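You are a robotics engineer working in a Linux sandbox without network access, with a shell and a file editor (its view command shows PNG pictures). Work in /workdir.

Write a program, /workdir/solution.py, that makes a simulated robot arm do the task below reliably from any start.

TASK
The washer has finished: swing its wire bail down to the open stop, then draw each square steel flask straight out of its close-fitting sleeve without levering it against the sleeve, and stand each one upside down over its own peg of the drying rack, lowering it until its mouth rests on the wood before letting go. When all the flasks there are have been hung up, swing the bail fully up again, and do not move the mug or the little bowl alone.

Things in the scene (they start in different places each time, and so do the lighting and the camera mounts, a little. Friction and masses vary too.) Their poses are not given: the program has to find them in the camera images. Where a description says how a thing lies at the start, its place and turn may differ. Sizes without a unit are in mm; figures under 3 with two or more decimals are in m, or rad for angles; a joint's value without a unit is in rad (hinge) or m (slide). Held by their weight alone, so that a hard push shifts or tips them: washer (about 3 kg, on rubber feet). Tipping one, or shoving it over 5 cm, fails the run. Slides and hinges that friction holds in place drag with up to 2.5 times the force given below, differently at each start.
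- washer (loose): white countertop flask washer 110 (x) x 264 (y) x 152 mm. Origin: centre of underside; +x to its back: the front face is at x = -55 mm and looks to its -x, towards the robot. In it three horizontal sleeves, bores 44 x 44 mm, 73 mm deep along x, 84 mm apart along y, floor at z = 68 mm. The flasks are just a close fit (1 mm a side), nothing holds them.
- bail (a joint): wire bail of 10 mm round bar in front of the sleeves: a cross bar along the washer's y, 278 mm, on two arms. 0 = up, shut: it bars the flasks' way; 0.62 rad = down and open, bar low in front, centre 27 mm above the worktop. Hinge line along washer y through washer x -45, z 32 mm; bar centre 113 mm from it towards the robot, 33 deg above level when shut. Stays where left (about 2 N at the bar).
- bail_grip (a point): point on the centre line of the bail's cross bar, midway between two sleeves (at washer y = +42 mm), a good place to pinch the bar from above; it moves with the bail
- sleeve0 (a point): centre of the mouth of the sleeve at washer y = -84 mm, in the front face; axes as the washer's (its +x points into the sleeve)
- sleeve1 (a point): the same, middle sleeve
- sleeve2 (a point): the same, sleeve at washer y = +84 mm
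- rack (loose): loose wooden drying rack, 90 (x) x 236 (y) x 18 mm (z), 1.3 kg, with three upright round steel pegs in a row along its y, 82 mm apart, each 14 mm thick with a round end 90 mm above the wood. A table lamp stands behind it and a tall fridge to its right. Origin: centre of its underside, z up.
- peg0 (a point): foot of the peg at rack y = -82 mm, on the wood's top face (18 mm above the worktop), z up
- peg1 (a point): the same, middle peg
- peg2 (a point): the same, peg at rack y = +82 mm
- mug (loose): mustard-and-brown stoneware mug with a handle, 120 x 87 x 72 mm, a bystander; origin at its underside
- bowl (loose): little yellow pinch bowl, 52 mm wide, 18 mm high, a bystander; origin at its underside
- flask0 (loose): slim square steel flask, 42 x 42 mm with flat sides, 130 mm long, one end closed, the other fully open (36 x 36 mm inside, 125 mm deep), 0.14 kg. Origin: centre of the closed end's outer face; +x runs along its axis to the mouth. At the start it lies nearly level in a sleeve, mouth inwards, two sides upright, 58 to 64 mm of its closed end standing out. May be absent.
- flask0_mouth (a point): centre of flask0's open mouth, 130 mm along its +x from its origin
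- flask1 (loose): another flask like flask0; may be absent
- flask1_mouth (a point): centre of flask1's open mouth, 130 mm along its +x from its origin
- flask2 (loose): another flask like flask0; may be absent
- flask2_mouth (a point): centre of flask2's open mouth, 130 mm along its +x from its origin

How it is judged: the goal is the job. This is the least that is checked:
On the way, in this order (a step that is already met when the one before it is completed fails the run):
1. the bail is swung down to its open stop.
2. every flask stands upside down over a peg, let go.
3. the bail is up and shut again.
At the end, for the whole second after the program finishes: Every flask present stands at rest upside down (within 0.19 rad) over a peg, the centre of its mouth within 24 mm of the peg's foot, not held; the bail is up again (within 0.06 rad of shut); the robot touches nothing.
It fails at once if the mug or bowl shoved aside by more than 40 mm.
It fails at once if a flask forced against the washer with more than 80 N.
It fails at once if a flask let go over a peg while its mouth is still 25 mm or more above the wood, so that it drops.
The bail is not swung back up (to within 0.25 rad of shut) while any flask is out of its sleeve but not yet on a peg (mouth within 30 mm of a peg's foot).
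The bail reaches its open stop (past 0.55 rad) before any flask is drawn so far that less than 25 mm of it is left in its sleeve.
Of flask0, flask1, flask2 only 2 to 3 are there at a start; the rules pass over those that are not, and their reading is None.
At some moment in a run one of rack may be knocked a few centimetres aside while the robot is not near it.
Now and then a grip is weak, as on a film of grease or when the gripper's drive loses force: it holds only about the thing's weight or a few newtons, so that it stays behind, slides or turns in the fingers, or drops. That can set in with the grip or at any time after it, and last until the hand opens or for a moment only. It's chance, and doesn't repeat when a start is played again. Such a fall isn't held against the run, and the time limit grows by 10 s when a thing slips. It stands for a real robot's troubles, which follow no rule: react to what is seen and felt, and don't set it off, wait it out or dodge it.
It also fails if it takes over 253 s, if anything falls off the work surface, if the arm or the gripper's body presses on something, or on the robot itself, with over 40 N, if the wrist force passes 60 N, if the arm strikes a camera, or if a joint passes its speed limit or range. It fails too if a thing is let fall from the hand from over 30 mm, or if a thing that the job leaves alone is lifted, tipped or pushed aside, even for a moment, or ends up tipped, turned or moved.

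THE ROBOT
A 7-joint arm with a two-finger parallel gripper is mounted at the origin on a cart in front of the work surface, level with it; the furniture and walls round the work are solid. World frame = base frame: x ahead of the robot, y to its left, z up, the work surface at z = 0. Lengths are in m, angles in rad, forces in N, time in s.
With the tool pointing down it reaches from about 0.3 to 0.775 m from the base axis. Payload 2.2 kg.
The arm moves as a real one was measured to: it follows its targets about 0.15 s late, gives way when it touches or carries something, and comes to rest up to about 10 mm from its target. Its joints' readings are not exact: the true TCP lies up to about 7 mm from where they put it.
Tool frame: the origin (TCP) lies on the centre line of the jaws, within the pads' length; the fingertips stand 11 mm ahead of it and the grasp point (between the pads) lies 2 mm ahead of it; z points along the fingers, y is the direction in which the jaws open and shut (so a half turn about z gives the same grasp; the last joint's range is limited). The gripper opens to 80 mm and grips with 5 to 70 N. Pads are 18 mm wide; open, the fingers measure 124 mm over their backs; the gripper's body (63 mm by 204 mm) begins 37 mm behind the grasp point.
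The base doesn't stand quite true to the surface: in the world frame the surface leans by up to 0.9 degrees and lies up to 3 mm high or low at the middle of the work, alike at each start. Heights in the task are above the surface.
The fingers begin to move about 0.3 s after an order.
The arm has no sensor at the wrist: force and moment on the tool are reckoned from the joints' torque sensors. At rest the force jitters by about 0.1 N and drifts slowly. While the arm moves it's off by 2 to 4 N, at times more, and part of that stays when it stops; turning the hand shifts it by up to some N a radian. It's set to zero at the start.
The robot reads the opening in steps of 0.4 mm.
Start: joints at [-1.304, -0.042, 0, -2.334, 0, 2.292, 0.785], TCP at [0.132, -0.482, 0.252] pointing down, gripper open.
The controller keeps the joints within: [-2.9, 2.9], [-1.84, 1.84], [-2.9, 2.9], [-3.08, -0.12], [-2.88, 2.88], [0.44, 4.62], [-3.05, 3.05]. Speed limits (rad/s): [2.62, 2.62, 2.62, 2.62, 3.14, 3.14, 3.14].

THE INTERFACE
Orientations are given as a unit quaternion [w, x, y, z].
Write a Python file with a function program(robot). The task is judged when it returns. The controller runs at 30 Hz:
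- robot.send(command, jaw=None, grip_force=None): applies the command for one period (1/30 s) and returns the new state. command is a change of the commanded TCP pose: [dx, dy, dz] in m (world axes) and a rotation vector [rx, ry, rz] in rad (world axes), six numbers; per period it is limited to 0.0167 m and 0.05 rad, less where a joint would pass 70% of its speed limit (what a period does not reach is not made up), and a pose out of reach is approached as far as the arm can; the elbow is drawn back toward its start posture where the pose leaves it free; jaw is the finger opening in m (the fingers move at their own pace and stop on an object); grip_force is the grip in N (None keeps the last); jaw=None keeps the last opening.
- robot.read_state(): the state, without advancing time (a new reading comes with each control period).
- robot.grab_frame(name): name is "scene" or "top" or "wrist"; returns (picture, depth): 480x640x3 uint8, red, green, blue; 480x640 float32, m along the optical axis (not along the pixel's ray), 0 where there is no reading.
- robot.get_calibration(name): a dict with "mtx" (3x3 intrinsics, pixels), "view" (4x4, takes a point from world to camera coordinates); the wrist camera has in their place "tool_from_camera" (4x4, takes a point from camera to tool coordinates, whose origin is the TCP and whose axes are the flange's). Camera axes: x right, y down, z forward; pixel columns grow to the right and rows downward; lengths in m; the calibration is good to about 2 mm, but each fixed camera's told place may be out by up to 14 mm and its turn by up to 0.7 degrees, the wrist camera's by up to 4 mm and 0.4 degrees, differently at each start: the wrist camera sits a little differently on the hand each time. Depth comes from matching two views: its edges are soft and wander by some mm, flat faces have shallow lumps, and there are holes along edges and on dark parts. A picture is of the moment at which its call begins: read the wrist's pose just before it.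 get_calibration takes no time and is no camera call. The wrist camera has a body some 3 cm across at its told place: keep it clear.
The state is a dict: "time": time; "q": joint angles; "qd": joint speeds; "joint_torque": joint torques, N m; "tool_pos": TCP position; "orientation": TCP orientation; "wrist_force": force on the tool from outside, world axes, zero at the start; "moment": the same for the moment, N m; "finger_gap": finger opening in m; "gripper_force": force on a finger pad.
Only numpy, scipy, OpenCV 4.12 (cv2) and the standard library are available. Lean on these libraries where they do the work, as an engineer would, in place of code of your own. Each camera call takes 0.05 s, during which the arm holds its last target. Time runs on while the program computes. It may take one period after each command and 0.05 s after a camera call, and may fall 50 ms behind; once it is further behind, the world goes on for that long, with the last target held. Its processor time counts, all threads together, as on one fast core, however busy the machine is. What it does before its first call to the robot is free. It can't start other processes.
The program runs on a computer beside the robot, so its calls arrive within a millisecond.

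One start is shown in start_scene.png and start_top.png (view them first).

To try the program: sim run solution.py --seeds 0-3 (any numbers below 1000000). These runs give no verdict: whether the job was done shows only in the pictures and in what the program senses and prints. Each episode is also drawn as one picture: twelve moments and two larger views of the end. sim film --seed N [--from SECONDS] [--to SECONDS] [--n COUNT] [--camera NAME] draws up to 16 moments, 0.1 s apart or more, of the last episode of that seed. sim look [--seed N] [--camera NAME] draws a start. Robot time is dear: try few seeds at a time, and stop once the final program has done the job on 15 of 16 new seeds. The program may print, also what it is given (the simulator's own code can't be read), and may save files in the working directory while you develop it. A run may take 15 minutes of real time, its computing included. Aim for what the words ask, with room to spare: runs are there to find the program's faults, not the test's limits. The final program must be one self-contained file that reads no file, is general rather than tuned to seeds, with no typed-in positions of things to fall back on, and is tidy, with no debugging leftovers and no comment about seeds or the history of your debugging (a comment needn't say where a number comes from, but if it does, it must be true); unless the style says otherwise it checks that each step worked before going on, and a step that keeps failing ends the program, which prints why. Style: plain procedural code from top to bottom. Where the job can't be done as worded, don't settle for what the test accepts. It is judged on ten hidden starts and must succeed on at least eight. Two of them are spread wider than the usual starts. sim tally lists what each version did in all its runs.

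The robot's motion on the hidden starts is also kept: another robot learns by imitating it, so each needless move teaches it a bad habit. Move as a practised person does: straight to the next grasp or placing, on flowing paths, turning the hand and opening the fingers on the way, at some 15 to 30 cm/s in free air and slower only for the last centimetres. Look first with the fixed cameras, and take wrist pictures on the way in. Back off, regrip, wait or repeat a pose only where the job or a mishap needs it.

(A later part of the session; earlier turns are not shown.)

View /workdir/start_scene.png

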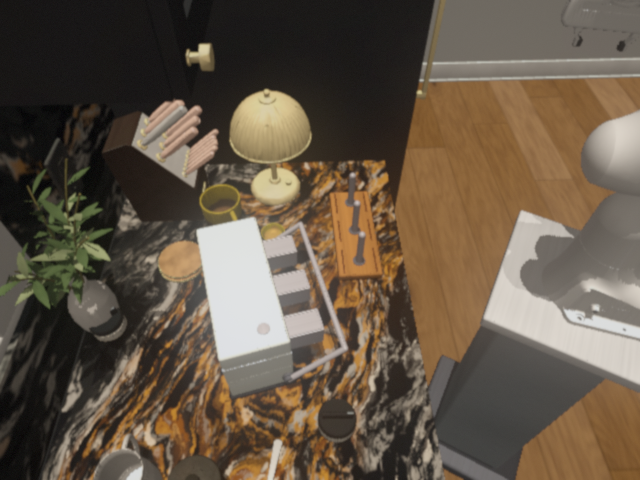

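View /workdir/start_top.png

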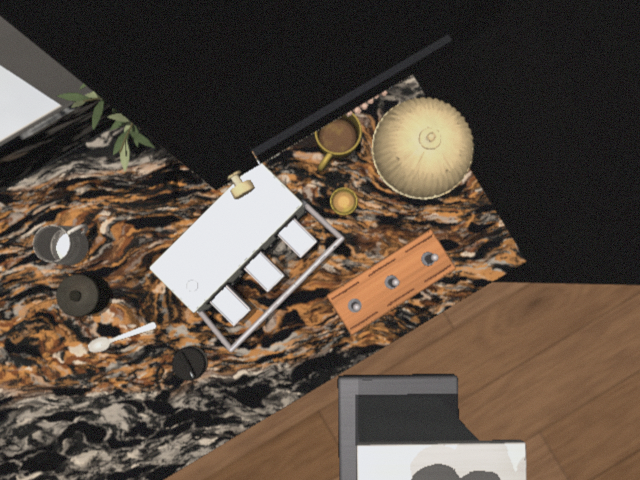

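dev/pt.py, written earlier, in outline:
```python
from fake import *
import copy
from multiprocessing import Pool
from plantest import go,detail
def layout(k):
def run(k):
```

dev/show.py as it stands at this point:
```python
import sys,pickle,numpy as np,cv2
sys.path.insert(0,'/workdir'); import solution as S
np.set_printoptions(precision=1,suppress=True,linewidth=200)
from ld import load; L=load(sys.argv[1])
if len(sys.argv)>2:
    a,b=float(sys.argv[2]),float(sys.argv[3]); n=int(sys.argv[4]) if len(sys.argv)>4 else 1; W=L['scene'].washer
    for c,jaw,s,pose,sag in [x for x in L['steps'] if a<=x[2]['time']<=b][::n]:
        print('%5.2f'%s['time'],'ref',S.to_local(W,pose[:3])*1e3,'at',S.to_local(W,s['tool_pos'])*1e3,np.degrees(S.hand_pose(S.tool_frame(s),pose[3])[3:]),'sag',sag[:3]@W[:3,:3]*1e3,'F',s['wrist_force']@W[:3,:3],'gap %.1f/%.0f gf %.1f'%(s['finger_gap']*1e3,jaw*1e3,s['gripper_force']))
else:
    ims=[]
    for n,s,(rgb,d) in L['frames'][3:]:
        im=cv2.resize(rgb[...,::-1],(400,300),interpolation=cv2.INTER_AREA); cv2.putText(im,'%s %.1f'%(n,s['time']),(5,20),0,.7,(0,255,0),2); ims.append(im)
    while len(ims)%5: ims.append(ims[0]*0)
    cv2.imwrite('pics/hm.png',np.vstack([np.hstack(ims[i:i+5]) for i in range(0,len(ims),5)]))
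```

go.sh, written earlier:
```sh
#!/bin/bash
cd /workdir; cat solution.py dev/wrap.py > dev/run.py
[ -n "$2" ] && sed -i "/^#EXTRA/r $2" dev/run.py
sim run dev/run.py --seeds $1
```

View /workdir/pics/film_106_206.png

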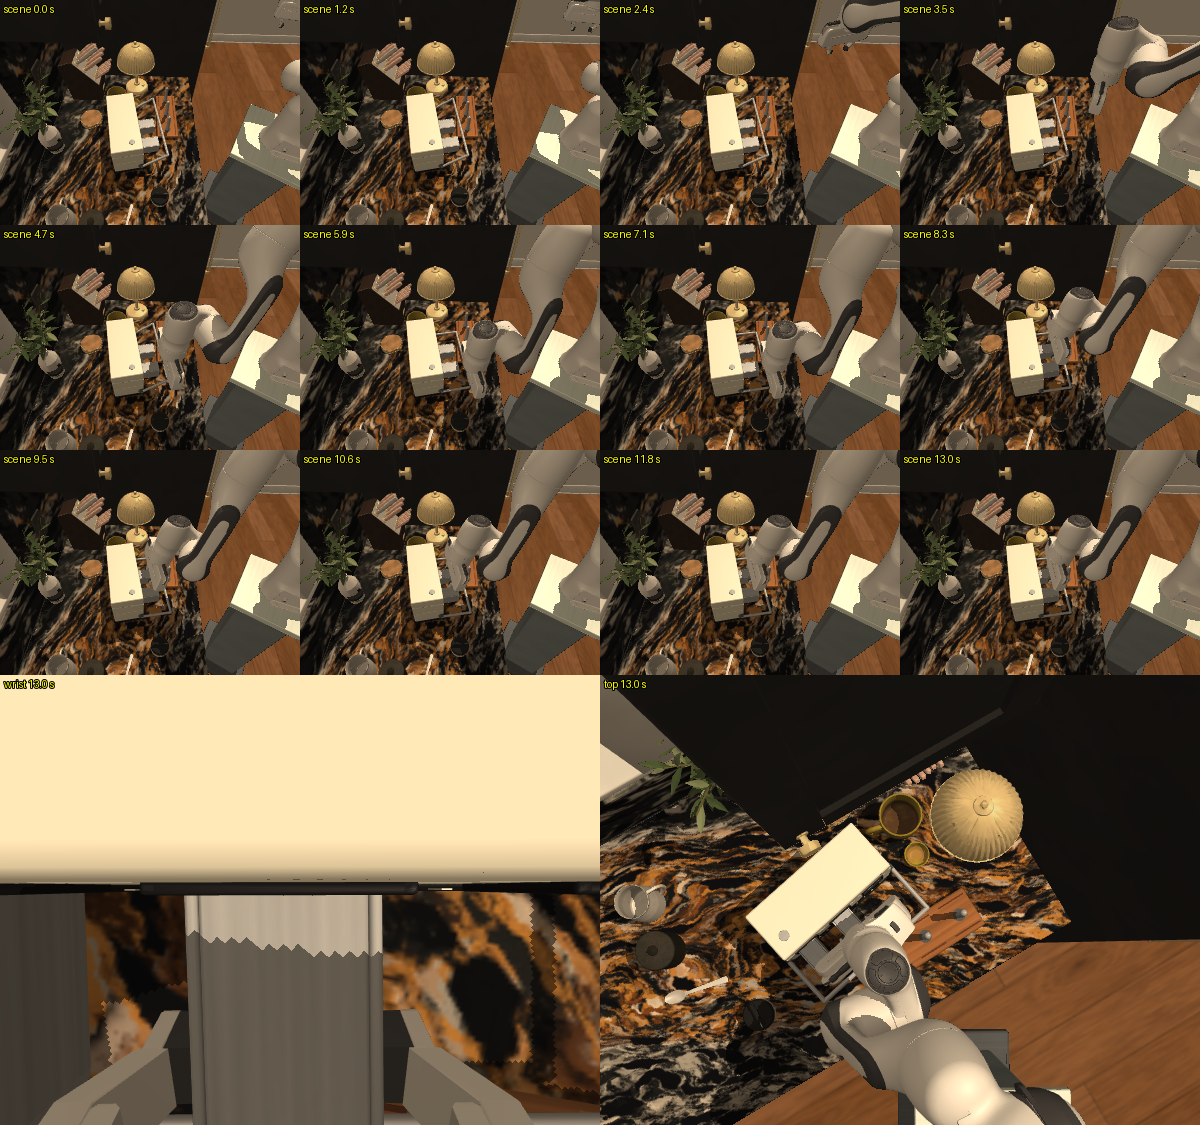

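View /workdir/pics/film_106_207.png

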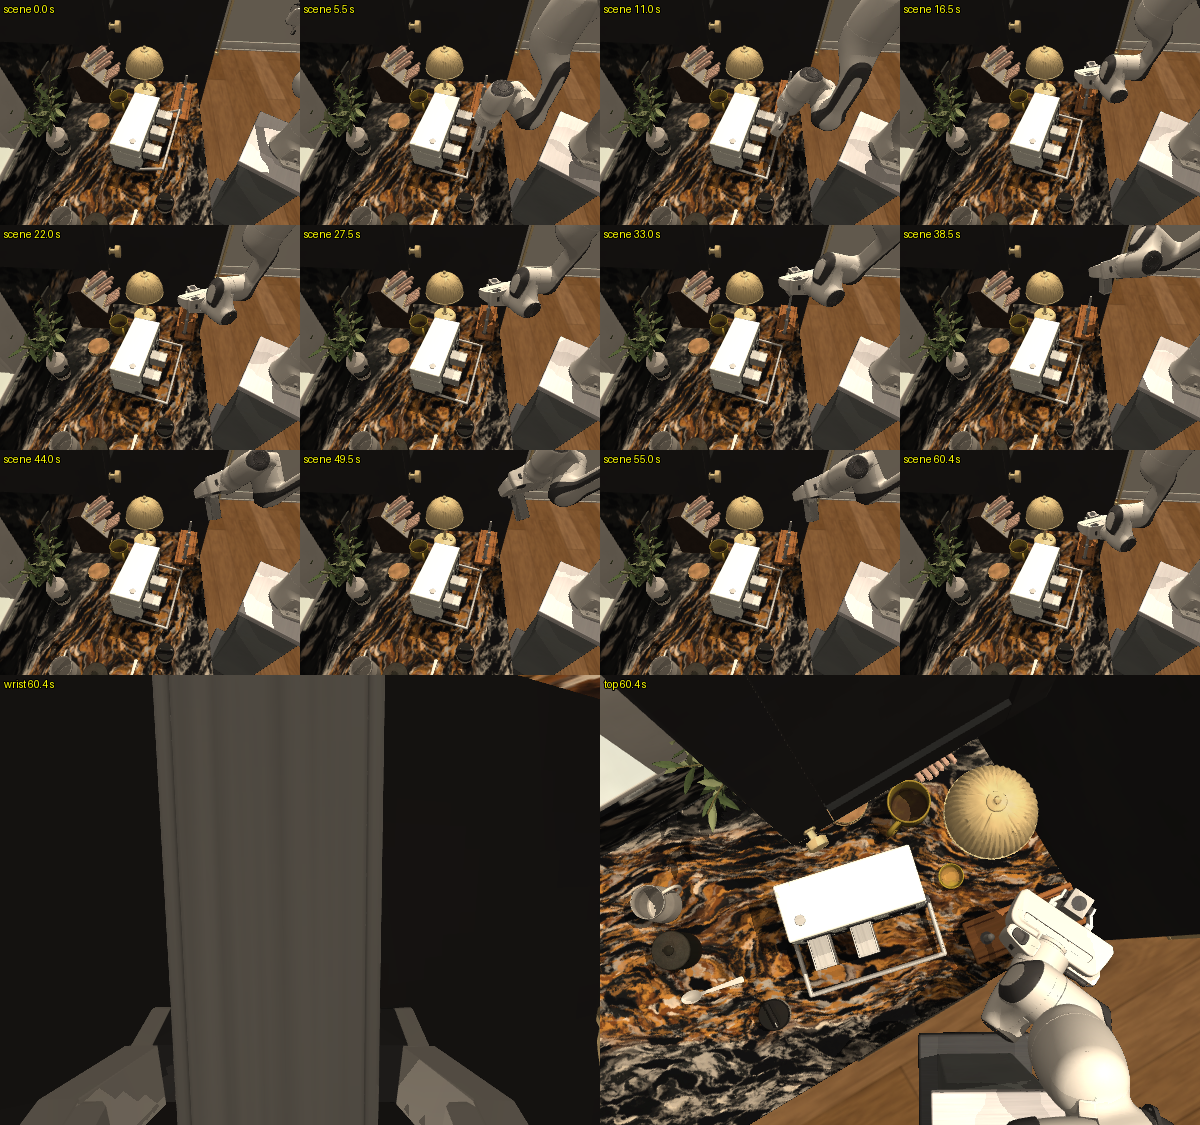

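```bash
cd /workdir && dev/go.sh 206,207 2>&1 | tail -40; for n in 57 58; do echo == $n; cat data/run$n.txt | head -110; done
```

```text
seed 206: ran (36.0 s, 1.98 s of it while the program computed)
  peaks (forces smoothed over 0.04 s; joint_speed as a share of its limit): {'wrist_N': 14.55, 'joint_speed': 0.56}
  printed:
    the peg is not as planned
    2 flasks hung up and the bail shut
    log 57
seed 207: ran (58.33 s, 2.32 s of it while the program computed)
  peaks (forces smoothed over 0.04 s; joint_speed as a share of its limit): {'wrist_N': 9.46, 'joint_speed': 0.6}
  printed:
    the rack has moved by 39 mm
    the peg is not as planned
    the peg is not as planned
    the peg is not as planned
    the peg is not as planned
    the peg is not as planned
    the peg is not as planned
    the peg is not as planned
    the peg is not as planned
    Gave up: the flask will not go over peg 0.
    log 58
seed 206 drawn, picture: /workdir/pics/film_108_206.png
seed 207 drawn, picture: /workdir/pics/film_108_207.png
2 run
== 57
  0.0-  0.0 w  0 start_arm [4ms] 
  0.0-  0.0 w  2 survey [549ms] W 538.6 340.5 0.0 y41.59 R 457.5 136.8 0.0 y30.49 [1, 2]
  0.0-  0.0 w  2 best_route [156ms] cost 18.2
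  4.2-  4.2 w  8 see_washer [29ms] True 551.1 343.1 3.8 y42.02
  4.2-  4.2 w  8 see_rack [4ms] True 467.7 137.8 1.4 y30.82
  4.5-  4.5 w 10 see_washer [24ms] True 550.9 343.7 3.6 y42.22
  6.3-  6.3 w 13 see_bail [2ms] True 0.620
  0.0-  6.3 w 13 open_bail [914ms] True
  6.3-  6.3 w 13 peg_order [60ms] [0, 2, 1]
  6.3-  6.3 w 13 hanging_costs [136ms] 0 [89. 88. 88. 90. 92.]
  6.3-  6.3 w 13 best_route [220ms] cost 56.7
  6.3-  6.3 w 13 hanging_costs [132ms] 2 [88. 87. 88. 90. 91.]
  6.3-  6.3 w 13 best_route [220ms] cost 56.7
  6.3-  6.3 w 14 hanging_costs [132ms] 1 [88. 88. 88. 90. 91.]
  6.3-  6.3 w 14 best_route [196ms] cost 56.7
  6.3-  6.3 w 14 plan_grasp [1040ms] lean 17 pegs [0, 2, 1]
  8.3-  8.3 w 17 see_washer [23ms] True 550.3 342.5 3.3 y42.32
  8.3-  8.3 w 17 see_sleeve [0ms] -116.7 0.0 87.6 y0.00 dip -1.7
  6.3-  9.1 w 18 reach_for_flask [227ms] miss [ 3.  3. -3.  5.  0.  3.]
  9.4-  9.4 w 19 check_rack [50ms] True 467.7 137.8 1.4 y30.82
  9.4-  9.4 w 20 best_route [200ms] cost 58.5
  9.4-  9.4 w 20 plan_carry [216ms] peg 0 yaw 155
 11.4- 11.4 w 23 see_held [12ms] 16.8 15.9 0.9
 11.4- 11.4 w 23 see_rack [4ms] True 460.6 128.8 1.0 y30.82
 11.9- 11.9 w 24 see_held [16ms] 17.1 15.9 1.0
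 11.9- 11.9 w 24 see_rack [0ms] False 462.5 130.3 1.4 y39.98
  9.8- 11.9 w 24 carry [286ms] rack
 12.1- 12.1 w 26 check_rack [50ms] True 462.5 130.3 1.4 y39.98
 12.1- 12.1 w 26 best_route [216ms] cost 6.1
 12.1- 12.1 w 26 plan_carry [252ms] peg 0 yaw 161
 12.8- 12.8 w 28 see_held [12ms] 17.0 15.9 0.9
 12.8- 12.8 w 28 see_rack [4ms] True 461.8 128.9 1.6 y42.24
 13.3- 13.3 w 29 see_held [12ms] 17.0 15.9 1.0
 13.3- 13.3 w 29 see_rack [4ms] True 462.5 128.5 1.4 y42.46
 15.2- 15.2 w 33 see_held [10ms] 16.9 15.9 1.0
 15.2- 15.2 w 33 see_rack [4ms] True 462.5 128.5 1.4 y42.46
 12.1- 15.4 w 33 carry [405ms] arrived
 15.4- 15.4 w 34 check_rack [42ms] True 462.5 128.5 1.4 y42.46
 17.1- 17.1 w 37 peg_outside [14ms] False
 17.1- 17.1 w 38 check_rack [53ms] True 462.5 128.5 1.4 y42.46
 15.4- 17.1 w 38 lower_onto_peg [247ms] True h -2.0 F [ 1.6 -0.3  3.5]
  9.1- 17.1 w 38 hang_flask [1557ms] True
 17.3- 17.3 w 38 peg_order [11ms] [2, 1]
 17.3- 17.3 w 38 hanging_costs [124ms] 2 [  5.   5.   6.  10. 398.]
 17.3- 17.3 w 38 best_route [200ms] cost 12.9
 17.3- 17.3 w 38 plan_grasp [328ms] lean 17 pegs [2, 1]
 20.9- 20.9 w 43 see_washer [23ms] True 551.1 343.2 3.8 y42.26
 20.9- 20.9 w 43 see_sleeve [0ms] -116.7 84.0 87.6 y0.00 dip -1.8
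 17.3- 21.6 w 43 reach_for_flask [423ms] miss [ 3. -0. -1. -2. -4. -3.]
 21.9- 21.9 w 45 check_rack [52ms] True 462.5 128.5 1.4 y42.46
 21.9- 21.9 w 45 best_route [196ms] cost 6.1
 21.9- 21.9 w 45 plan_carry [208ms] peg 2 yaw 115
 23.8- 23.8 w 50 see_held [8ms] 22.1 15.6 -3.0
 23.8- 23.8 w 50 see_rack [0ms] True 460.0 130.0 0.0 y42.46
 24.5- 24.5 w 51 see_held [11ms] 22.2 15.6 -3.0
 24.5- 24.5 w 51 see_rack [0ms] True 461.0 129.8 0.5 y42.62
 25.5- 25.5 w 53 see_held [8ms] 22.1 15.6 -3.0
 25.5- 25.5 w 53 see_rack [0ms] True 461.0 129.8 0.5 y42.62
 22.2- 25.8 w 53 carry [386ms] arrived
 25.8- 25.8 w 54 check_rack [44ms] True 461.0 129.8 0.5 y42.62
 27.4- 27.4 w 56 peg_outside [13ms] False
 27.4- 27.4 w 58 check_rack [52ms] True 461.0 129.8 0.5 y42.62
 25.8- 27.4 w 58 lower_onto_peg [228ms] True h -3.5 F [1.3 0.5 3.3]
 21.6- 27.4 w 58 hang_flask [912ms] True
 27.6- 27.6 w 58 best_route [248ms] cost 5.4
 30.1- 30.1 w 61 see_washer [14ms] True 551.0 343.4 3.6 y42.11
 30.1- 30.1 w 61 see_bail [4ms] True 0.610
 30.9- 30.9 w 63 check_rack [43ms] True 461.0 129.8 0.5 y42.62
 34.4- 34.4 w 67 see_bail [12ms] True 0.000
 34.4- 34.4 w 67 see_washer [28ms] True 551.9 343.0 3.8 y42.15
 34.4- 34.4 w 67 see_bail [8ms] True 0.000
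 27.6- 34.4 w 67 shut_bail [989ms] True
== 58
  0.0-  0.0 w  0 start_arm [2ms] 
  0.0-  0.0 w  2 survey [543ms] W 530.0 299.4 0.0 y15.55 R 481.5 -0.8 0.0 y20.15 [0, 1, 2]
  0.0-  0.0 w  2 best_route [160ms] cost 10.3
  3.8-  3.8 w  8 see_washer [41ms] True 543.4 309.5 4.5 y16.71
  3.8-  3.8 w  8 see_rack [4ms] True 493.7 8.0 2.4 y20.15
  4.2-  4.2 w  9 see_washer [20ms] True 543.5 309.1 4.0 y16.65
  6.0-  6.0 w 12 see_bail [3ms] True 0.620
  0.0-  6.0 w 12 open_bail [827ms] True
  6.0-  6.0 w 12 peg_order [85ms] [0, 1, 2]
  6.0-  6.0 w 12 hanging_costs [120ms] 0 [  8.   7.  11. 394. 294.]
  6.0-  6.0 w 12 best_route [200ms] cost 13.8
  6.0-  6.0 w 12 plan_grasp [324ms] lean 17 pegs [0, 1, 2]
  7.5-  7.5 w 15 see_washer [23ms] True 543.6 309.2 3.8 y16.68
  7.5-  7.5 w 15 see_sleeve [4ms] -117.4 -84.0 87.2 y0.00 dip -1.7
  6.0-  8.1 w 16 reach_for_flask [249ms] miss [-2.  1. -4.  3.  1.  2.]
  8.4-  8.4 w 17 check_rack [40ms] False 489.1 -30.5 2.4 y19.78
  8.4-  8.4 w 17 best_route [168ms] cost 8.7
  8.4-  8.4 w 17 plan_carry [180ms] peg 0 yaw 145
 10.3- 10.3 w 20 see_held [11ms] 17.0 12.8 -2.2
 10.3- 10.3 w 20 see_rack [4ms] True 489.1 -30.5 2.4 y19.78
 11.6- 11.6 w 24 see_held [8ms] 16.9 12.8 -2.2
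 11.6- 11.6 w 24 see_rack [0ms] True 489.4 -33.0 1.9 y20.45
 12.7- 12.7 w 26 see_held [15ms] 16.9 12.8 -2.0
 12.7- 12.7 w 26 see_rack [4ms] True 489.4 -33.0 1.9 y20.45
  8.7- 13.0 w 26 carry [490ms] arrived
 13.0- 13.0 w 27 check_rack [65ms] True 489.4 -33.0 1.9 y20.45
 14.6- 14.6 w 29 peg_outside [14ms] True
 13.0- 14.6 w 29 lower_onto_peg [218ms] False h -2.6 F [-9.1  2.1 -1.4]
 14.8- 14.8 w 31 check_rack [56ms] True 489.4 -33.0 1.9 y20.45
 14.8- 14.8 w 31 best_route [240ms] cost 15.0
 14.8- 14.8 w 31 plan_carry [276ms] peg 0 yaw 145
 15.5- 15.5 w 32 see_held [11ms] 16.8 12.8 -2.0
 15.5- 15.5 w 32 see_rack [4ms] True 489.4 -33.0 1.9 y20.45
 17.4- 17.4 w 35 see_held [12ms] 17.0 12.8 -2.1
 17.4- 17.4 w 35 see_rack [4ms] True 488.6 -36.6 2.9 y20.45
 18.6- 18.6 w 37 see_held [11ms] 16.8 12.8 -2.2
 18.6- 18.6 w 37 see_rack [4ms] True 488.6 -36.6 2.9 y20.45
 14.8- 18.9 w 37 carry [440ms] arrived
 18.9- 18.9 w 38 check_rack [51ms] True 488.6 -36.6 2.9 y20.45
 20.5- 20.5 w 40 peg_outside [12ms] True
 18.9- 20.5 w 40 lower_onto_peg [191ms] False h -3.6 F [-8.3  0.2 -4.5]
 20.7- 20.7 w 41 check_rack [50ms] True 488.6 -36.6 2.9 y20.45
 20.7- 20.7 w 42 best_route [216ms] cost 16.9
 20.7- 20.7 w 42 plan_carry [248ms] peg 0 yaw 145
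 21.4- 21.4 w 43 see_held [11ms] 16.9 12.8 -2.0
 21.4- 21.4 w 43 see_rack [4ms] True 488.6 -36.6 2.9 y20.45
 23.4- 23.4 w 46 see_held [10ms] 17.0 12.8 -2.1
 23.4- 23.4 w 46 see_rack [4ms] True 488.6 -36.6 2.9 y20.45
 24.6- 24.6 w 48 see_held [8ms] 16.9 12.8 -2.0
 24.6- 24.6 w 48 see_rack [4ms] True 488.6 -36.6 2.9 y20.45
 20.7- 24.9 w 48 carry [476ms] arrived
 24.9- 24.9 w 49 check_rack [42ms] True 488.6 -36.6 2.9 y20.45
 26.5- 26.5 w 51 peg_outside [13ms] True
 24.9- 26.5 w 51 lower_onto_peg [180ms] False h -3.6 F [-6.8  1.1 -3. ]
 26.7- 26.7 w 52 check_rack [43ms] True 488.6 -36.6 2.9 y20.45
 26.7- 26.7 w 52 best_route [184ms] cost 16.9
 26.7- 26.7 w 52 plan_carry [212ms] peg 0 yaw 145
 27.4- 27.4 w 54 see_held [10ms] 16.8 12.8 -2.0
 27.4- 27.4 w 54 see_rack [4ms] True 488.6 -36.6 2.9 y20.45
 29.3- 29.3 w 56 see_held [8ms] 16.8 12.8 -2.2
 29.3- 29.3 w 57 see_rack [4ms] True 488.7 -36.6 2.9 y20.45
 30.6- 30.6 w 58 see_held [10ms] 16.8 12.8 -2.2
 30.6- 30.6 w 58 see_rack [4ms] True 488.7 -36.6 2.9 y20.45
 26.7- 30.8 w 59 carry [450ms] arrived
 30.8- 30.8 w 60 check_rack [67ms] True 488.7 -36.6 2.9 y20.45
 32.5- 32.5 w 62 peg_outside [12ms] True
 30.8- 32.5 w 62 lower_onto_peg [201ms] False h -3.6 F [-9.   0.8 -3.4]
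 32.7- 32.7 w 63 check_rack [45ms] True 488.7 -36.6 2.9 y20.45
 32.7- 32.7 w 63 best_route [180ms] cost 16.9
 32.7- 32.7 w 63 plan_carry [208ms] peg 0 yaw 145
 33.3- 33.3 w 65 see_held [10ms] 17.0 12.8 -2.0
 33.3- 33.3 w 65 see_rack [4ms] True 488.7 -36.6 2.9 y20.45
 35.3- 35.3 w 67 see_held [8ms] 17.0 12.8 -2.1
 35.3- 35.3 w 67 see_rack [0ms] True 488.5 -36.8 3.0 y20.45
 36.5- 36.5 w 69 see_held [10ms] 17.0 12.8 -2.0
 36.5- 36.5 w 69 see_rack [4ms] True 488.5 -36.8 3.0 y20.45
 32.7- 36.8 w 69 carry [434ms] arrived
 36.8- 36.8 w 70 check_rack [46ms] True 488.5 -36.8 3.0 y20.45
 38.5- 38.5 w 73 peg_outside [13ms] True
 36.8- 38.5 w 73 lower_onto_peg [171ms] False h -3.6 F [-6.8 -0.7 -4.6]
 38.6- 38.6 w 74 check_rack [44ms] True 488.5 -36.8 3.0 y20.45
 38.6- 38.6 w 74 best_route [180ms] cost 16.9
 38.6- 38.6 w 74 plan_carry [208ms] peg 0 yaw 144
 39.3- 39.3 w 75 see_held [15ms] 16.7 12.8 -2.2
 39.3- 39.3 w 75 see_rack [4ms] True 488.5 -36.8 3.0 y20.45
 41.3- 41.3 w 78 see_held [11ms] 17.1 12.8 -2.0
 41.3- 41.3 w 78 see_rack [4ms] True 488.8 -36.6 2.9 y20.45
 42.5- 42.5 w 79 see_held [10ms] 16.9 12.8 -2.1
 42.5- 42.5 w 79 see_rack [4ms] True 488.8 -36.6 2.9 y20.45
 38.6- 42.8 w 80 carry [486ms] arrived
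 42.8- 42.8 w 81 check_rack [51ms] True 488.8 -36.6 2.9 y20.45
 44.5- 44.5 w 83 peg_outside [14ms] True
 42.8- 44.5 w 83 lower_onto_peg [174ms] False h -3.6 F [-8.5  1.1 -3.3]
 44.7- 44.7 w 84 check_rack [46ms] True 488.8 -36.6 2.9 y20.45
 44.7- 44.7 w 84 best_route [212ms] cost 16.9
 44.7- 44.7 w 84 plan_carry [240ms] peg 0 yaw 144
 45.4- 45.4 w 85 see_held [11ms] 16.8 12.8 -2.1
 45.4- 45.4 w 85 see_rack [4ms] True 488.8 -36.6 2.9 y20.45
 47.4- 47.4 w 88 see_held [9ms] 16.8 12.8 -2.2
 47.4- 47.4 w 88 see_rack [4ms] True 488.7 -36.4 2.9 y20.45
 48.6- 48.6 w 90 see_held [10ms] 17.0 12.8 -2.1
 48.6- 48.6 w 90 see_rack [4ms] True 488.7 -36.4 2.9 y20.45
 44.7- 48.9 w 90 carry [457ms] arrived
 48.9- 48.9 w 91 check_rack [43ms] True 488.7 -36.4 2.9 y20.45
 50.5- 50.5 w 93 peg_outside [14ms] True
 48.9- 50.5 w 93 lower_onto_peg [179ms] False h -3.6 F [-8.2  1.3 -2.4]
 50.7- 50.7 w 94 check_rack [50ms] True 488.7 -36.4 2.9 y20.45
 50.7- 50.7 w 94 best_route [208ms] cost 16.2
 50.7- 50.7 w 94 plan_carry [240ms] peg 0 yaw 144
 51.4- 51.4 w 96 see_held [16ms] 16.8 12.8 -2.1
```

```bash
cd /workdir/dev && export OMP_NUM_THREADS=1 && cat t9.py; cat fake.py | head -60; cat > t21.py <<'E'
from pt import *
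np.set_printoptions(precision=1,suppress=True,linewidth=200)
def info(sc):
    out=[]
    for p in range(3):
        l=S.to_local(sc.washer,S.peg_foot(sc,p))*1e3
        if abs(l[1])<84+21+25 and l[0]>-225: out.append(l[:2])
    return out
for k in range(300):
    a,sc=layout(k); i=info(sc)
    if i: print(k,i)
import glob
for k in range(0,59):
    try: sc=pickle.load(open(f'/workdir/data/run{k}.pkl','rb'))['scene']; i=info(sc)
    except Exception as e: continue
    if i: print('run',k,i)
E
python t21.py
```

```bash
cd /workdir && python dev/show.py 57 9.7 12.1 2 | cut -c1-170
```

```text
from rk import *
from ld import load
ims=[]
for k in eval(sys.argv[1]):
    L=load(k); sc=L['scene']; lines=open(f'data/run{k}.txt').read().split('\n'); n=0
    for l in lines:
        if 'see_held' in l and 'None' not in l: hold=np.array([float(v) for v in l.split()[-3:]])*[np.pi/180,1e-3,1e-3]
        if 'peg_outside' not in l: continue
        t=float(l.split('-')[0]); n+=1
        if n>3: break
        f=min([f for f in L['frames'] if f[0]=='wrist'],key=lambda f:abs(f[1]['time']-t))
        P,T=S.wrist_points(arm_for(L,f)); Q=S.to_local(T@S.in_hand(*hold),P); Q=Q[(Q[:,0]>.01)&(Q[:,0]<.15)]
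        im=np.zeros((300,300,3),np.uint8); i=(150+Q[:,2]*1500).astype(int); j=(150+Q[:,1]*1500).astype(int); ok=(i>=0)&(i<300)&(j>=0)&(j<300)
        im[i[ok],j[ok]]=cv2.applyColorMap((Q[ok,0]*1700).astype(np.uint8),cv2.COLORMAP_TURBO)[:,0]
        cv2.rectangle(im,(150-32,150-32),(182,182),(255,255,255)); cv2.circle(im,(150,150),75,(90,90,90))
        a=cv2.resize(f[2][0][...,::-1],(400,300)); cv2.putText(a,'%d %.1f %s'%(k,t,l.split()[-1]),(5,20),0,.7,(0,255,0),2); ims.append(np.hstack([a,im]))
while len(ims)%3: ims.append(ims[0]*0)
cv2.imwrite('pics/hm.png',np.vstack([np.hstack(ims[i:i+3]) for i in range(0,len(ims),3)]))
import sys,pickle,time,numpy as np,cv2
sys.path.insert(0,'/workdir')
import solution as S
class Fake:
    def __init__(s,k): s.d=pickle.load(open(f'/workdir/data/cap{k}.pkl','rb'))
    def read_state(s): return s.d['state']
    def grab_frame(s,n): return s.d[n]
    def get_calibration(s,n): return s.d[n+'_cal']
if __name__=='__main__':
  cv2.setNumThreads(1); ims=[]
  for k in range(12):
    arm=S.start_arm(Fake(k)); t=time.process_time(); c=arm.camera.copy(); S.calibrate_wrist_camera(arm); sc=S.survey(arm)
    print(k,'%.2fs'%(time.process_time()-t),np.round((arm.camera-c)[:3,3]*1e3,1),np.round(sc.washer[:2,3],3),'%.1f'%np.degrees(S.heading(sc.washer)),np.round(sc.rack[:2,3],3),'%.1f'%np.degrees(S.heading(sc.rack)),list(sc.sleeved))
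    solid=sc.grid[:,:,:45]<0; H=(solid*np.arange(45)).max(2)
    im=cv2.applyColorMap((H*5.6).astype(np.uint8),cv2.COLORMAP_TURBO); im[H==0]=0
    g=np.moveaxis(np.indices(H.shape),0,-1)*.01+sc.grid_origin[:2]
    im[(S.things_distance(sc,np.dstack([g,H*0+.012]),[])<0.003)&(H==0)]=128
    ims.append(cv2.resize(im[::-1,::-1],None,fx=4,fy=4,interpolation=0))
  cv2.imwrite('pics/hm.png',np.vstack([np.hstack(ims[i*3:i*3+3]) for i in range(4)]))
0 [array([-224.6, -101.8]), array([-218.3,  -20. ])]
12 [array([-191.1,  -95. ])]
15 [array([-220.6, -125.2])]
21 [array([-210.7, -102. ]), array([-205.9,  -20.1])]
26 [array([-200.4,  -76.2])]
61 [array([-210.9,  -61.5]), array([-206.1,   20.3])]
66 [array([-220.6, -121.8]), array([-221.4,  -39.8])]
78 [array([-209.4, -115.7])]
91 [array([-221.1,  -88.4])]
92 [array([-217.5,  -92.7])]
118 [array([-209.4, -121.3])]
132 [array([-220.2, -126.2])]
146 [array([-217.7, -103.8])]
172 [array([-221.8,  -89.8])]
183 [array([-218.1,  -91. ])]
184 [array([-218. ,  -89.2])]
255 [array([-224.6,  -24.5])]
261 [array([-221. ,    4.7])]
266 [array([-203.3, -111.8])]
run 4 [array([-222.8, -102.7]), array([-218.7,  -20.8])]
run 5 [array([-223.3,  -96.9]), array([-218.3,  -15. ])]
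run 13 [array([-213.6, -111.1]), array([-200.6,  -30.1])]
run 19 [array([-192.4,  -69. ])]
run 29 [array([-222.6, -101.7]), array([-218.5,  -19.8])]
run 49 [array([-218.5, -125.7])]
run 57 [array([-210.1,  -97.4]), array([-210.8,  -15.4])]
```

```text
 9.70 ref [-103.    -0.1   88.2] at [-101.8    0.4   88.5] [42.7 19.9 -0.7] sag [-3.7 -2.1 -0.9] F [ 0.  -1.6  0.7] gap 42.6/0 gf 0.8
 9.77 ref [-103.    -0.1   88.2] at [-101.8    0.4   88.5] [42.7 19.9 -0.7] sag [-3.7 -2.1 -0.9] F [-0.1 -0.3  1. ] gap 41.8/0 gf 59.9
 9.83 ref [-103.    -0.1   88.2] at [-101.8    0.3   88.5] [42.7 19.9 -0.7] sag [-3.5 -2.  -0.8] F [-0.7 -0.6  1.3] gap 41.8/0 gf 59.9
 9.90 ref [-103.1   -0.1   88.2] at [-101.8    0.3   88.4] [42.7 19.9 -0.7] sag [-3.2 -1.9 -0.8] F [-1.1 -0.3  1.4] gap 41.8/0 gf 59.9
 9.97 ref [-104.    -0.1   88.2] at [-101.8    0.3   88.4] [42.7 19.9 -0.7] sag [-2.9 -1.9 -0.7] F [ 0.8 -0.3  0.9] gap 41.8/0 gf 59.9
10.03 ref [-106.1   -0.1   88.3] at [-102.     0.3   88.4] [42.7 19.9 -0.6] sag [-2.5 -1.8 -0.7] F [ 3.1 -0.2  1.1] gap 41.8/0 gf 59.9
10.10 ref [-109.6   -0.1   88.3] at [-102.9    0.3   88.2] [42.7 20.  -0.6] sag [-1.8 -1.7 -0.7] F [ 4.1 -0.3  1.6] gap 41.8/0 gf 59.9
10.17 ref [-114.3   -0.1   88.4] at [-105.9    0.2   88.1] [42.6 19.9 -0.6] sag [-0.7 -1.6 -0.7] F [ 3.5 -0.4  1.8] gap 41.8/0 gf 59.9
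10.23 ref [-119.3   -0.2   88.5] at [-111.5   -0.    88. ] [42.6 19.8 -0.6] sag [ 0.3 -1.5 -0.8] F [3.5 0.1 0.7] gap 41.8/0 gf 59.9
10.30 ref [-124.4   -0.2   88.6] at [-118.3   -0.4   88.1] [42.7 19.5 -0.7] sag [ 1.1 -1.5 -0.9] F [3.2 0.4 0.3] gap 41.8/0 gf 59.9
10.37 ref [-129.7   -0.2   88.7] at [-125.6   -0.9   88.3] [42.8 19.3 -0.8] sag [ 1.4 -1.6 -1. ] F [2.4 0.6 1.8] gap 41.8/0 gf 59.9
10.43 ref [-134.9   -0.2   88.8] at [-132.5   -1.    88.6] [42.9 19.  -0.9] sag [ 1.2 -1.8 -1.1] F [ 1.8 -0.7  0.2] gap 41.8/0 gf 59.9
10.50 ref [-140.3   -0.2   88.9] at [-138.7   -0.7   88.8] [42.9 18.7 -0.9] sag [ 0.7 -2.  -1.1] F [ 2.  -1.5 -1.6] gap 41.8/0 gf 59.9
10.57 ref [-145.7   -0.2   89. ] at [-144.5   -0.4   89.1] [42.9 18.6 -0.9] sag [ 0.1 -2.1 -1.1] F [ 1.8 -0.6  0. ] gap 41.8/0 gf 59.9
10.63 ref [-151.2   -0.3   89.1] at [-149.8   -0.    89.3] [42.8 18.4 -0.8] sag [-0.6 -2.1 -1. ] F [ 1.9  0.4 -0.3] gap 41.8/0 gf 59.9
10.70 ref [-156.7   -0.3   89.2] at [-154.7    0.3   89.3] [42.8 18.3 -0.8] sag [-1.1 -2.  -1. ] F [ 0.4 -0.8 -0.3] gap 41.8/0 gf 59.9
10.77 ref [-162.2   -0.3   89.3] at [-159.6    0.4   89.4] [42.7 18.2 -0.8] sag [-1.6 -1.8 -0.9] F [ 1.7 -3.1 -1. ] gap 41.8/0 gf 59.9
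10.83 ref [-167.7   -0.3   89.4] at [-163.7    0.6   89.7] [42.7 18.2 -0.8] sag [-1.8 -1.6 -0.9] F [ 6.2  0.1 -2.9] gap 41.8/0 gf 59.9
10.90 ref [-173.2   -0.3   89.5] at [-167.4    1.2   89.7] [42.7 18.2 -0.7] sag [-1.6 -1.4 -0.8] F [ 5.2 -0.3 -1. ] gap 41.8/0 gf 59.9
10.97 ref [-178.7   -0.3   89.6] at [-171.2    1.4   89.7] [42.7 18.3 -0.7] sag [-1.  -1.  -0.8] F [ 6.4  0.9 -0.5] gap 41.8/0 gf 59.9
11.03 ref [-182.7   -0.4   92.6] at [-175.6    1.5   89.7] [42.7 18.2 -0.6] sag [-0.1 -0.6 -0.8] F [ 6.7  2.3 -1.1] gap 41.8/0 gf 59.9
11.10 ref [-184.7   -0.5   97.5] at [-180.2    0.5   90.6] [42.8 17.8 -0.8] sag [ 0.9 -0.2 -1.1] F [ 3.6 -0.5 -2.1] gap 41.8/0 gf 59.9
11.17 ref [-185.9   -0.6  103.2] at [-183.9   -0.6   92.7] [42.8 16.6 -0.8] sag [ 1.3 -0.1 -2.2] F [ 4.1 -0.6 -3.9] gap 41.8/0 gf 59.9
11.23 ref [-186.7   -0.7  109.6] at [-185.9   -1.1   97.2] [42.7 15.  -0.8] sag [ 1.4 -0.2 -3.8] F [ 3.5  0.2 -4.8] gap 41.8/0 gf 59.9
11.30 ref [-187.2   -0.8  116.7] at [-186.    -1.   104.5] [42.5 13.3 -0.5] sag [ 1.4 -0.3 -5.6] F [ 1.7 -0.2 -2.4] gap 41.8/0 gf 59.9
11.37 ref [-187.4   -0.9  124.6] at [-185.3   -0.5  114. ] [42.4 11.4 -0.3] sag [ 1.7 -0.3 -6.9] F [ 3.8 -0.  -1.4] gap 41.8/0 gf 59.9
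11.48 ref [-190.4   -1.7  133.4] at [-185.2    0.4  133.1] [42.4  7.8 -0.2] sag [ 2.4 -0.1 -7.3] F [ 1.1 -1.  -0.1] gap 41.8/0 gf 59.9
11.55 ref [-194.4   -3.8  142.6] at [-188.7   -0.   142.2] [42.5  6.  -0.4] sag [ 3.   0.3 -5.6] F [ 1.9  1.3 -0.7] gap 41.8/0 gf 59.9
11.62 ref [-196.9   -6.9  152.3] at [-196.4   -2.3  149.4] [43.2  3.7 -0.5] sag [ 3.3  0.8 -4.3] F [ 0.8  0.6 -1.9] gap 41.8/0 gf 59.9
11.68 ref [-198.5  -11.   162.3] at [-202.1   -6.1  157. ] [45.   1.3 -0.7] sag [ 2.5  1.3 -3.6] F [-2.2 -0.8 -2.4] gap 41.8/0 gf 59.9
11.75 ref [-199.8  -16.1  172.2] at [-204.5  -11.   165.5] [47.7 -1.3 -0.9] sag [ 1.2  1.6 -3.3] F [ 0.7 -1.5 -0.7] gap 41.8/0 gf 59.9
11.82 ref [-200.8  -21.7  181.8] at [-204.5  -16.7  174.8] [51.2 -4.1 -0.9] sag [-0.   1.8 -3.2] F [-0.7 -0.7 -0.7] gap 41.8/0 gf 59.9
11.88 ref [-201.8  -27.8  190.8] at [-204.   -22.8  184.8] [55.1 -7.1 -0.8] sag [-0.9  2.  -3.2] F [ 0.8  0.2 -0.1] gap 41.8/0 gf 59.9
12.00 ref [-203.8  -26.   190. ] at [-203.7  -33.9  202.3] [ 62.2 -12.2  -0.7] sag [-1.4  2.  -2.8] F [ 1.9 -0.4  1.9] gap 41.8/0 gf 59.9
12.07 ref [-203.8  -26.   190. ] at [-202.6  -38.3  208.5] [ 65.  -14.2  -0.6] sag [-1.4  2.  -2.8] F [ 0.9 -1.5  2.5] gap 41.8/0 gf 59.9
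```

```bash
cd /workdir && cat dev/rk.py | head -30; python dev/t9.py "[58,57,54]" && python dev/show.py 57 22.2 24.0 2 | cut -c1-170; sim tally | tail -15
```

View /workdir/pics/hm.png

```text
import sys,pickle,re,copy,numpy as np,cv2
sys.path.insert(0,'/workdir'); import solution as S
from types import SimpleNamespace as NS
class R:
    def __init__(s,L,f): s.L=L;s.f=f
    def read_state(s): return s.f[1]
    def grab_frame(s,n): return s.f[2]
    def get_calibration(s,n): return s.L['cal'][n]
def arm_for(L,f): return NS(robot=R(L,f),camera=L['camera'],state=f[1])
if __name__=='__main__':
  L=pickle.load(open('data/run1.pkl','rb')); sc=L['scene']; sc.rack=S.frame([.5042,.0402,.0021],np.radians(16.39)); ims=[]
  for f in L['frames']:
    if f[0]=='wrist' and (9.9<f[1]['time']<10.7 or 6.9<f[1]['time']<7.3):
        P,T=S.wrist_points(arm_for(L,f),2); Q=S.to_local(sc.rack,P); Q=Q[(Q[:,2]>.008)&(Q[:,2]<.115)]
        im=np.zeros((500,500,3),np.uint8); i=(250-Q[:,0]*3000).astype(int); j=(450-Q[:,1]*3000).astype(int); ok=(i>=0)&(i<500)&(j>=0)&(j<500)
        im[i[ok],j[ok]]=cv2.applyColorMap((Q[ok,2]*2200).astype(np.uint8),cv2.COLORMAP_TURBO)[:,0]
        cv2.rectangle(im,(450-354,250-135),(600,250+135),(255,255,255)); cv2.circle(im,(450-246,250),21,(255,255,255)); ims.append(im)
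  cv2.imwrite('pics/hm.png',np.hstack(ims))
22.22 ref [-102.4   84.9   91.5] at [-101.8   84.4   91.4] [42.6 20.1 -0.9] sag [-1.8  0.1 -2.8] F [1.7 0.4 0.5] gap 41.8/0 gf 60.0
22.28 ref [-102.4   84.9   91.5] at [-101.8   84.4   91.4] [42.6 20.1 -0.9] sag [-1.7  0.1 -2.8] F [1.6 0.5 0.6] gap 41.8/0 gf 60.0
22.35 ref [-102.6   84.9   91.5] at [-101.8   84.4   91.4] [42.6 20.1 -0.9] sag [-1.5 -0.1 -2.8] F [1.6 0.5 0.3] gap 41.8/0 gf 60.0
22.42 ref [-103.4   84.8   91.6] at [-101.8   84.3   91.4] [42.6 20.1 -0.9] sag [-1.4 -0.2 -2.9] F [1.6 0.7 0.4] gap 41.8/0 gf 46.7
22.48 ref [-105.5   84.8   91.6] at [-102.1   84.4   91.2] [42.6 20.1 -0.9] sag [-1.1 -0.3 -2.9] F [4. 1. 1.] gap 41.8/0 gf 43.4
22.55 ref [-109.1   84.8   91.7] at [-103.1   84.4   91.2] [42.6 20.2 -0.9] sag [-0.5 -0.4 -3. ] F [ 5.6 -0.6  1.9] gap 41.8/0 gf 43.2
22.62 ref [-113.7   84.8   91.8] at [-106.4   84.5   91. ] [42.6 20.1 -0.9] sag [ 0.3 -0.5 -3.1] F [ 3.7 -3.1  0.9] gap 41.8/0 gf 43.2
22.68 ref [-118.7   84.8   91.9] at [-112.4   84.3   90.7] [42.6 19.9 -0.9] sag [ 1.1 -0.6 -3.3] F [ 4.4 -2.3 -0.7] gap 41.8/0 gf 43.2
22.75 ref [-123.9   84.8   92. ] at [-119.8   83.8   90.2] [42.7 19.6 -0.9] sag [ 1.5 -0.7 -3.7] F [2.9 1.  1. ] gap 41.8/0 gf 43.2
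22.82 ref [-129.1   84.8   92.1] at [-127.3   83.3   90.2] [42.8 19.3 -0.9] sag [ 1.2 -1.  -4.1] F [ 0.6 -1.5 -1.2] gap 41.8/0 gf 43.2
22.88 ref [-134.4   84.8   92.2] at [-133.9   83.2   90.5] [42.9 19.1 -0.9] sag [ 0.5 -1.4 -4.5] F [ 1.5 -0.6 -2.1] gap 41.8/0 gf 43.2
22.95 ref [-139.7   84.8   92.3] at [-139.9   83.4   90.9] [43.  18.8 -0.9] sag [-0.4 -1.8 -4.8] F [ 0.  -1.7 -0.7] gap 41.8/0 gf 43.2
23.02 ref [-145.1   84.8   92.4] at [-145.    83.7   91.5] [43.  18.7 -0.9] sag [-1.4 -2.  -5.1] F [ 2.2 -0.1 -0.9] gap 41.8/0 gf 43.2
23.08 ref [-150.6   84.7   92.5] at [-149.6   84.2   92.2] [43.1 18.6 -0.9] sag [-2.2 -2.2 -5.2] F [ 1.9 -0.5 -0.8] gap 41.8/0 gf 43.2
23.15 ref [-156.1   84.7   92.6] at [-154.1   84.5   92.8] [43.1 18.6 -0.9] sag [-2.8 -2.3 -5.2] F [ 1.7  0.  -1.2] gap 41.8/0 gf 43.2
23.22 ref [-161.7   84.7   92.7] at [-158.6   84.6   93.2] [43.1 18.5 -0.9] sag [-3.1 -2.3 -5.1] F [ 1.   0.2 -0.9] gap 41.8/0 gf 43.2
23.28 ref [-167.2   84.7   92.8] at [-163.4   84.7   93.3] [43.1 18.5 -0.9] sag [-3.3 -2.3 -4.9] F [ 1.8 -1.4 -0.6] gap 41.8/0 gf 43.2
23.35 ref [-172.6   84.7   92.9] at [-168.3   84.8   93.3] [43.1 18.4 -1. ] sag [-3.3 -2.3 -4.8] F [ 0.6 -0.2 -1.5] gap 41.8/0 gf 43.2
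23.42 ref [-178.1   84.7   92.9] at [-173.6   84.8   93. ] [43.1 18.3 -1. ] sag [-3.2 -2.3 -4.7] F [ 2.  -0.4 -2.7] gap 41.8/0 gf 60.0
23.48 ref [-182.2   84.6   95.9] at [-179.6   84.9   92.3] [43. 18. -1.] sag [-3.2 -2.3 -4.8] F [ 1.6  0.1 -1.4] gap 41.8/0 gf 60.0
23.55 ref [-184.2   84.6  100.7] at [-183.8   85.1   93.7] [43.  17.7 -1. ] sag [-3.4 -2.2 -5.3] F [ 0.7 -0.7 -4.3] gap 41.8/0 gf 60.0
23.62 ref [-185.4   84.5  106.4] at [-185.4   84.9   97.9] [43.2 16.6 -1.1] sag [-3.6 -2.1 -6.2] F [ 0.6 -1.7 -2.7] gap 41.8/0 gf 60.0
23.68 ref [-186.2   84.4  112.8] at [-185.4   85.1  104.6] [43.2 15.2 -1. ] sag [-3.7 -2.  -7.2] F [-0.8 -0.9 -2.4] gap 41.8/0 gf 60.0
23.75 ref [-186.7   84.3  119.9] at [-184.3   85.9  113.1] [43.  13.4 -0.9] sag [-3.5 -1.8 -7.8] F [ 1.1  0.5 -3.5] gap 41.8/0 gf 60.0
23.82 ref [-186.9   84.2  127.9] at [-183.3   86.6  122.6] [42.8 11.5 -0.8] sag [-2.8 -1.3 -7.9] F [ 1.  -0.2 -3.7] gap 41.8/0 gf 60.0
23.93 ref [-187.1   84.9  136.4] at [-183.4   86.7  139.4] [42.6  7.9 -0.7] sag [-1.9 -0.6 -7.2] F [ 2.6 -1.1 -1. ] gap 41.8/0 gf 60.0
24.00 ref [-187.5   85.2  145.2] at [-183.5   86.4  147.5] [42.6  7.2 -0.7] sag [-1.  -0.1 -4.9] F [ 0.7 -0.8  0.7] gap 41.8/0 gf 60.0
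versions 1-4: 18 runs
version 5, dev/run.py: 4 runs, on seeds 0-1,4,7; peak wrist force 21 N, highest fall 0 mm, largest shift of a thing to be left alone 0 mm
version 6, dev/run.py: 4 runs, on seeds 0,4,7,10; peak wrist force 12 N, highest fall 0 mm, largest shift of a thing to be left alone 0 mm
version 7, dev/run.py: 4 runs, on seeds 0,4,7,10; peak wrist force 11 N, highest fall 12 mm, largest shift of a thing to be left alone 0 mm
version 8, dev/run.py: 8 runs, on seeds 0,7,11-16; peak wrist force 14 N, highest fall 10 mm, largest shift of a thing to be left alone 0 mm
version 9, dev/cap2.py: 28 runs, on seeds 12-39; peak wrist force 0 N, highest fall 0 mm, largest shift of a thing to be left alone 0 mm
version 10, dev/run.py: 4 runs, on seeds 0,7,13-14; peak wrist force 14 N, highest fall 0 mm, largest shift of a thing to be left alone 0 mm
version 11, dev/run.py: 8 runs, on seeds 0,7,11,14,17-20; peak wrist force 15 N, highest fall 0 mm, largest shift of a thing to be left alone 0 mm
version 12, dev/run.py: 4 runs, on seeds 1-2,5,8; peak wrist force 29 N, highest fall 917 mm, largest shift of a thing to be left alone 0 mm
version 13, dev/run.py: 4 runs, on seeds 1-2,5,9; peak wrist force 14 N, highest fall 0 mm, largest shift of a thing to be left alone 4 mm
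version 14, dev/run.py: 8 runs, on seeds 100-107; peak wrist force 17 N, highest fall 6 mm, largest shift of a thing to be left alone 0 mm
version 15, dev/run.py: 6 runs, on seeds 14,102-103,105,206-207; peak wrist force 15 N, highest fall 0 mm, largest shift of a thing to be left alone 0 mm
version 16, solution.py as it stands: 8 runs, on seeds 200-207; peak wrist force 16 N, highest fall 2 mm, largest shift of a thing to be left alone 0 mm
```

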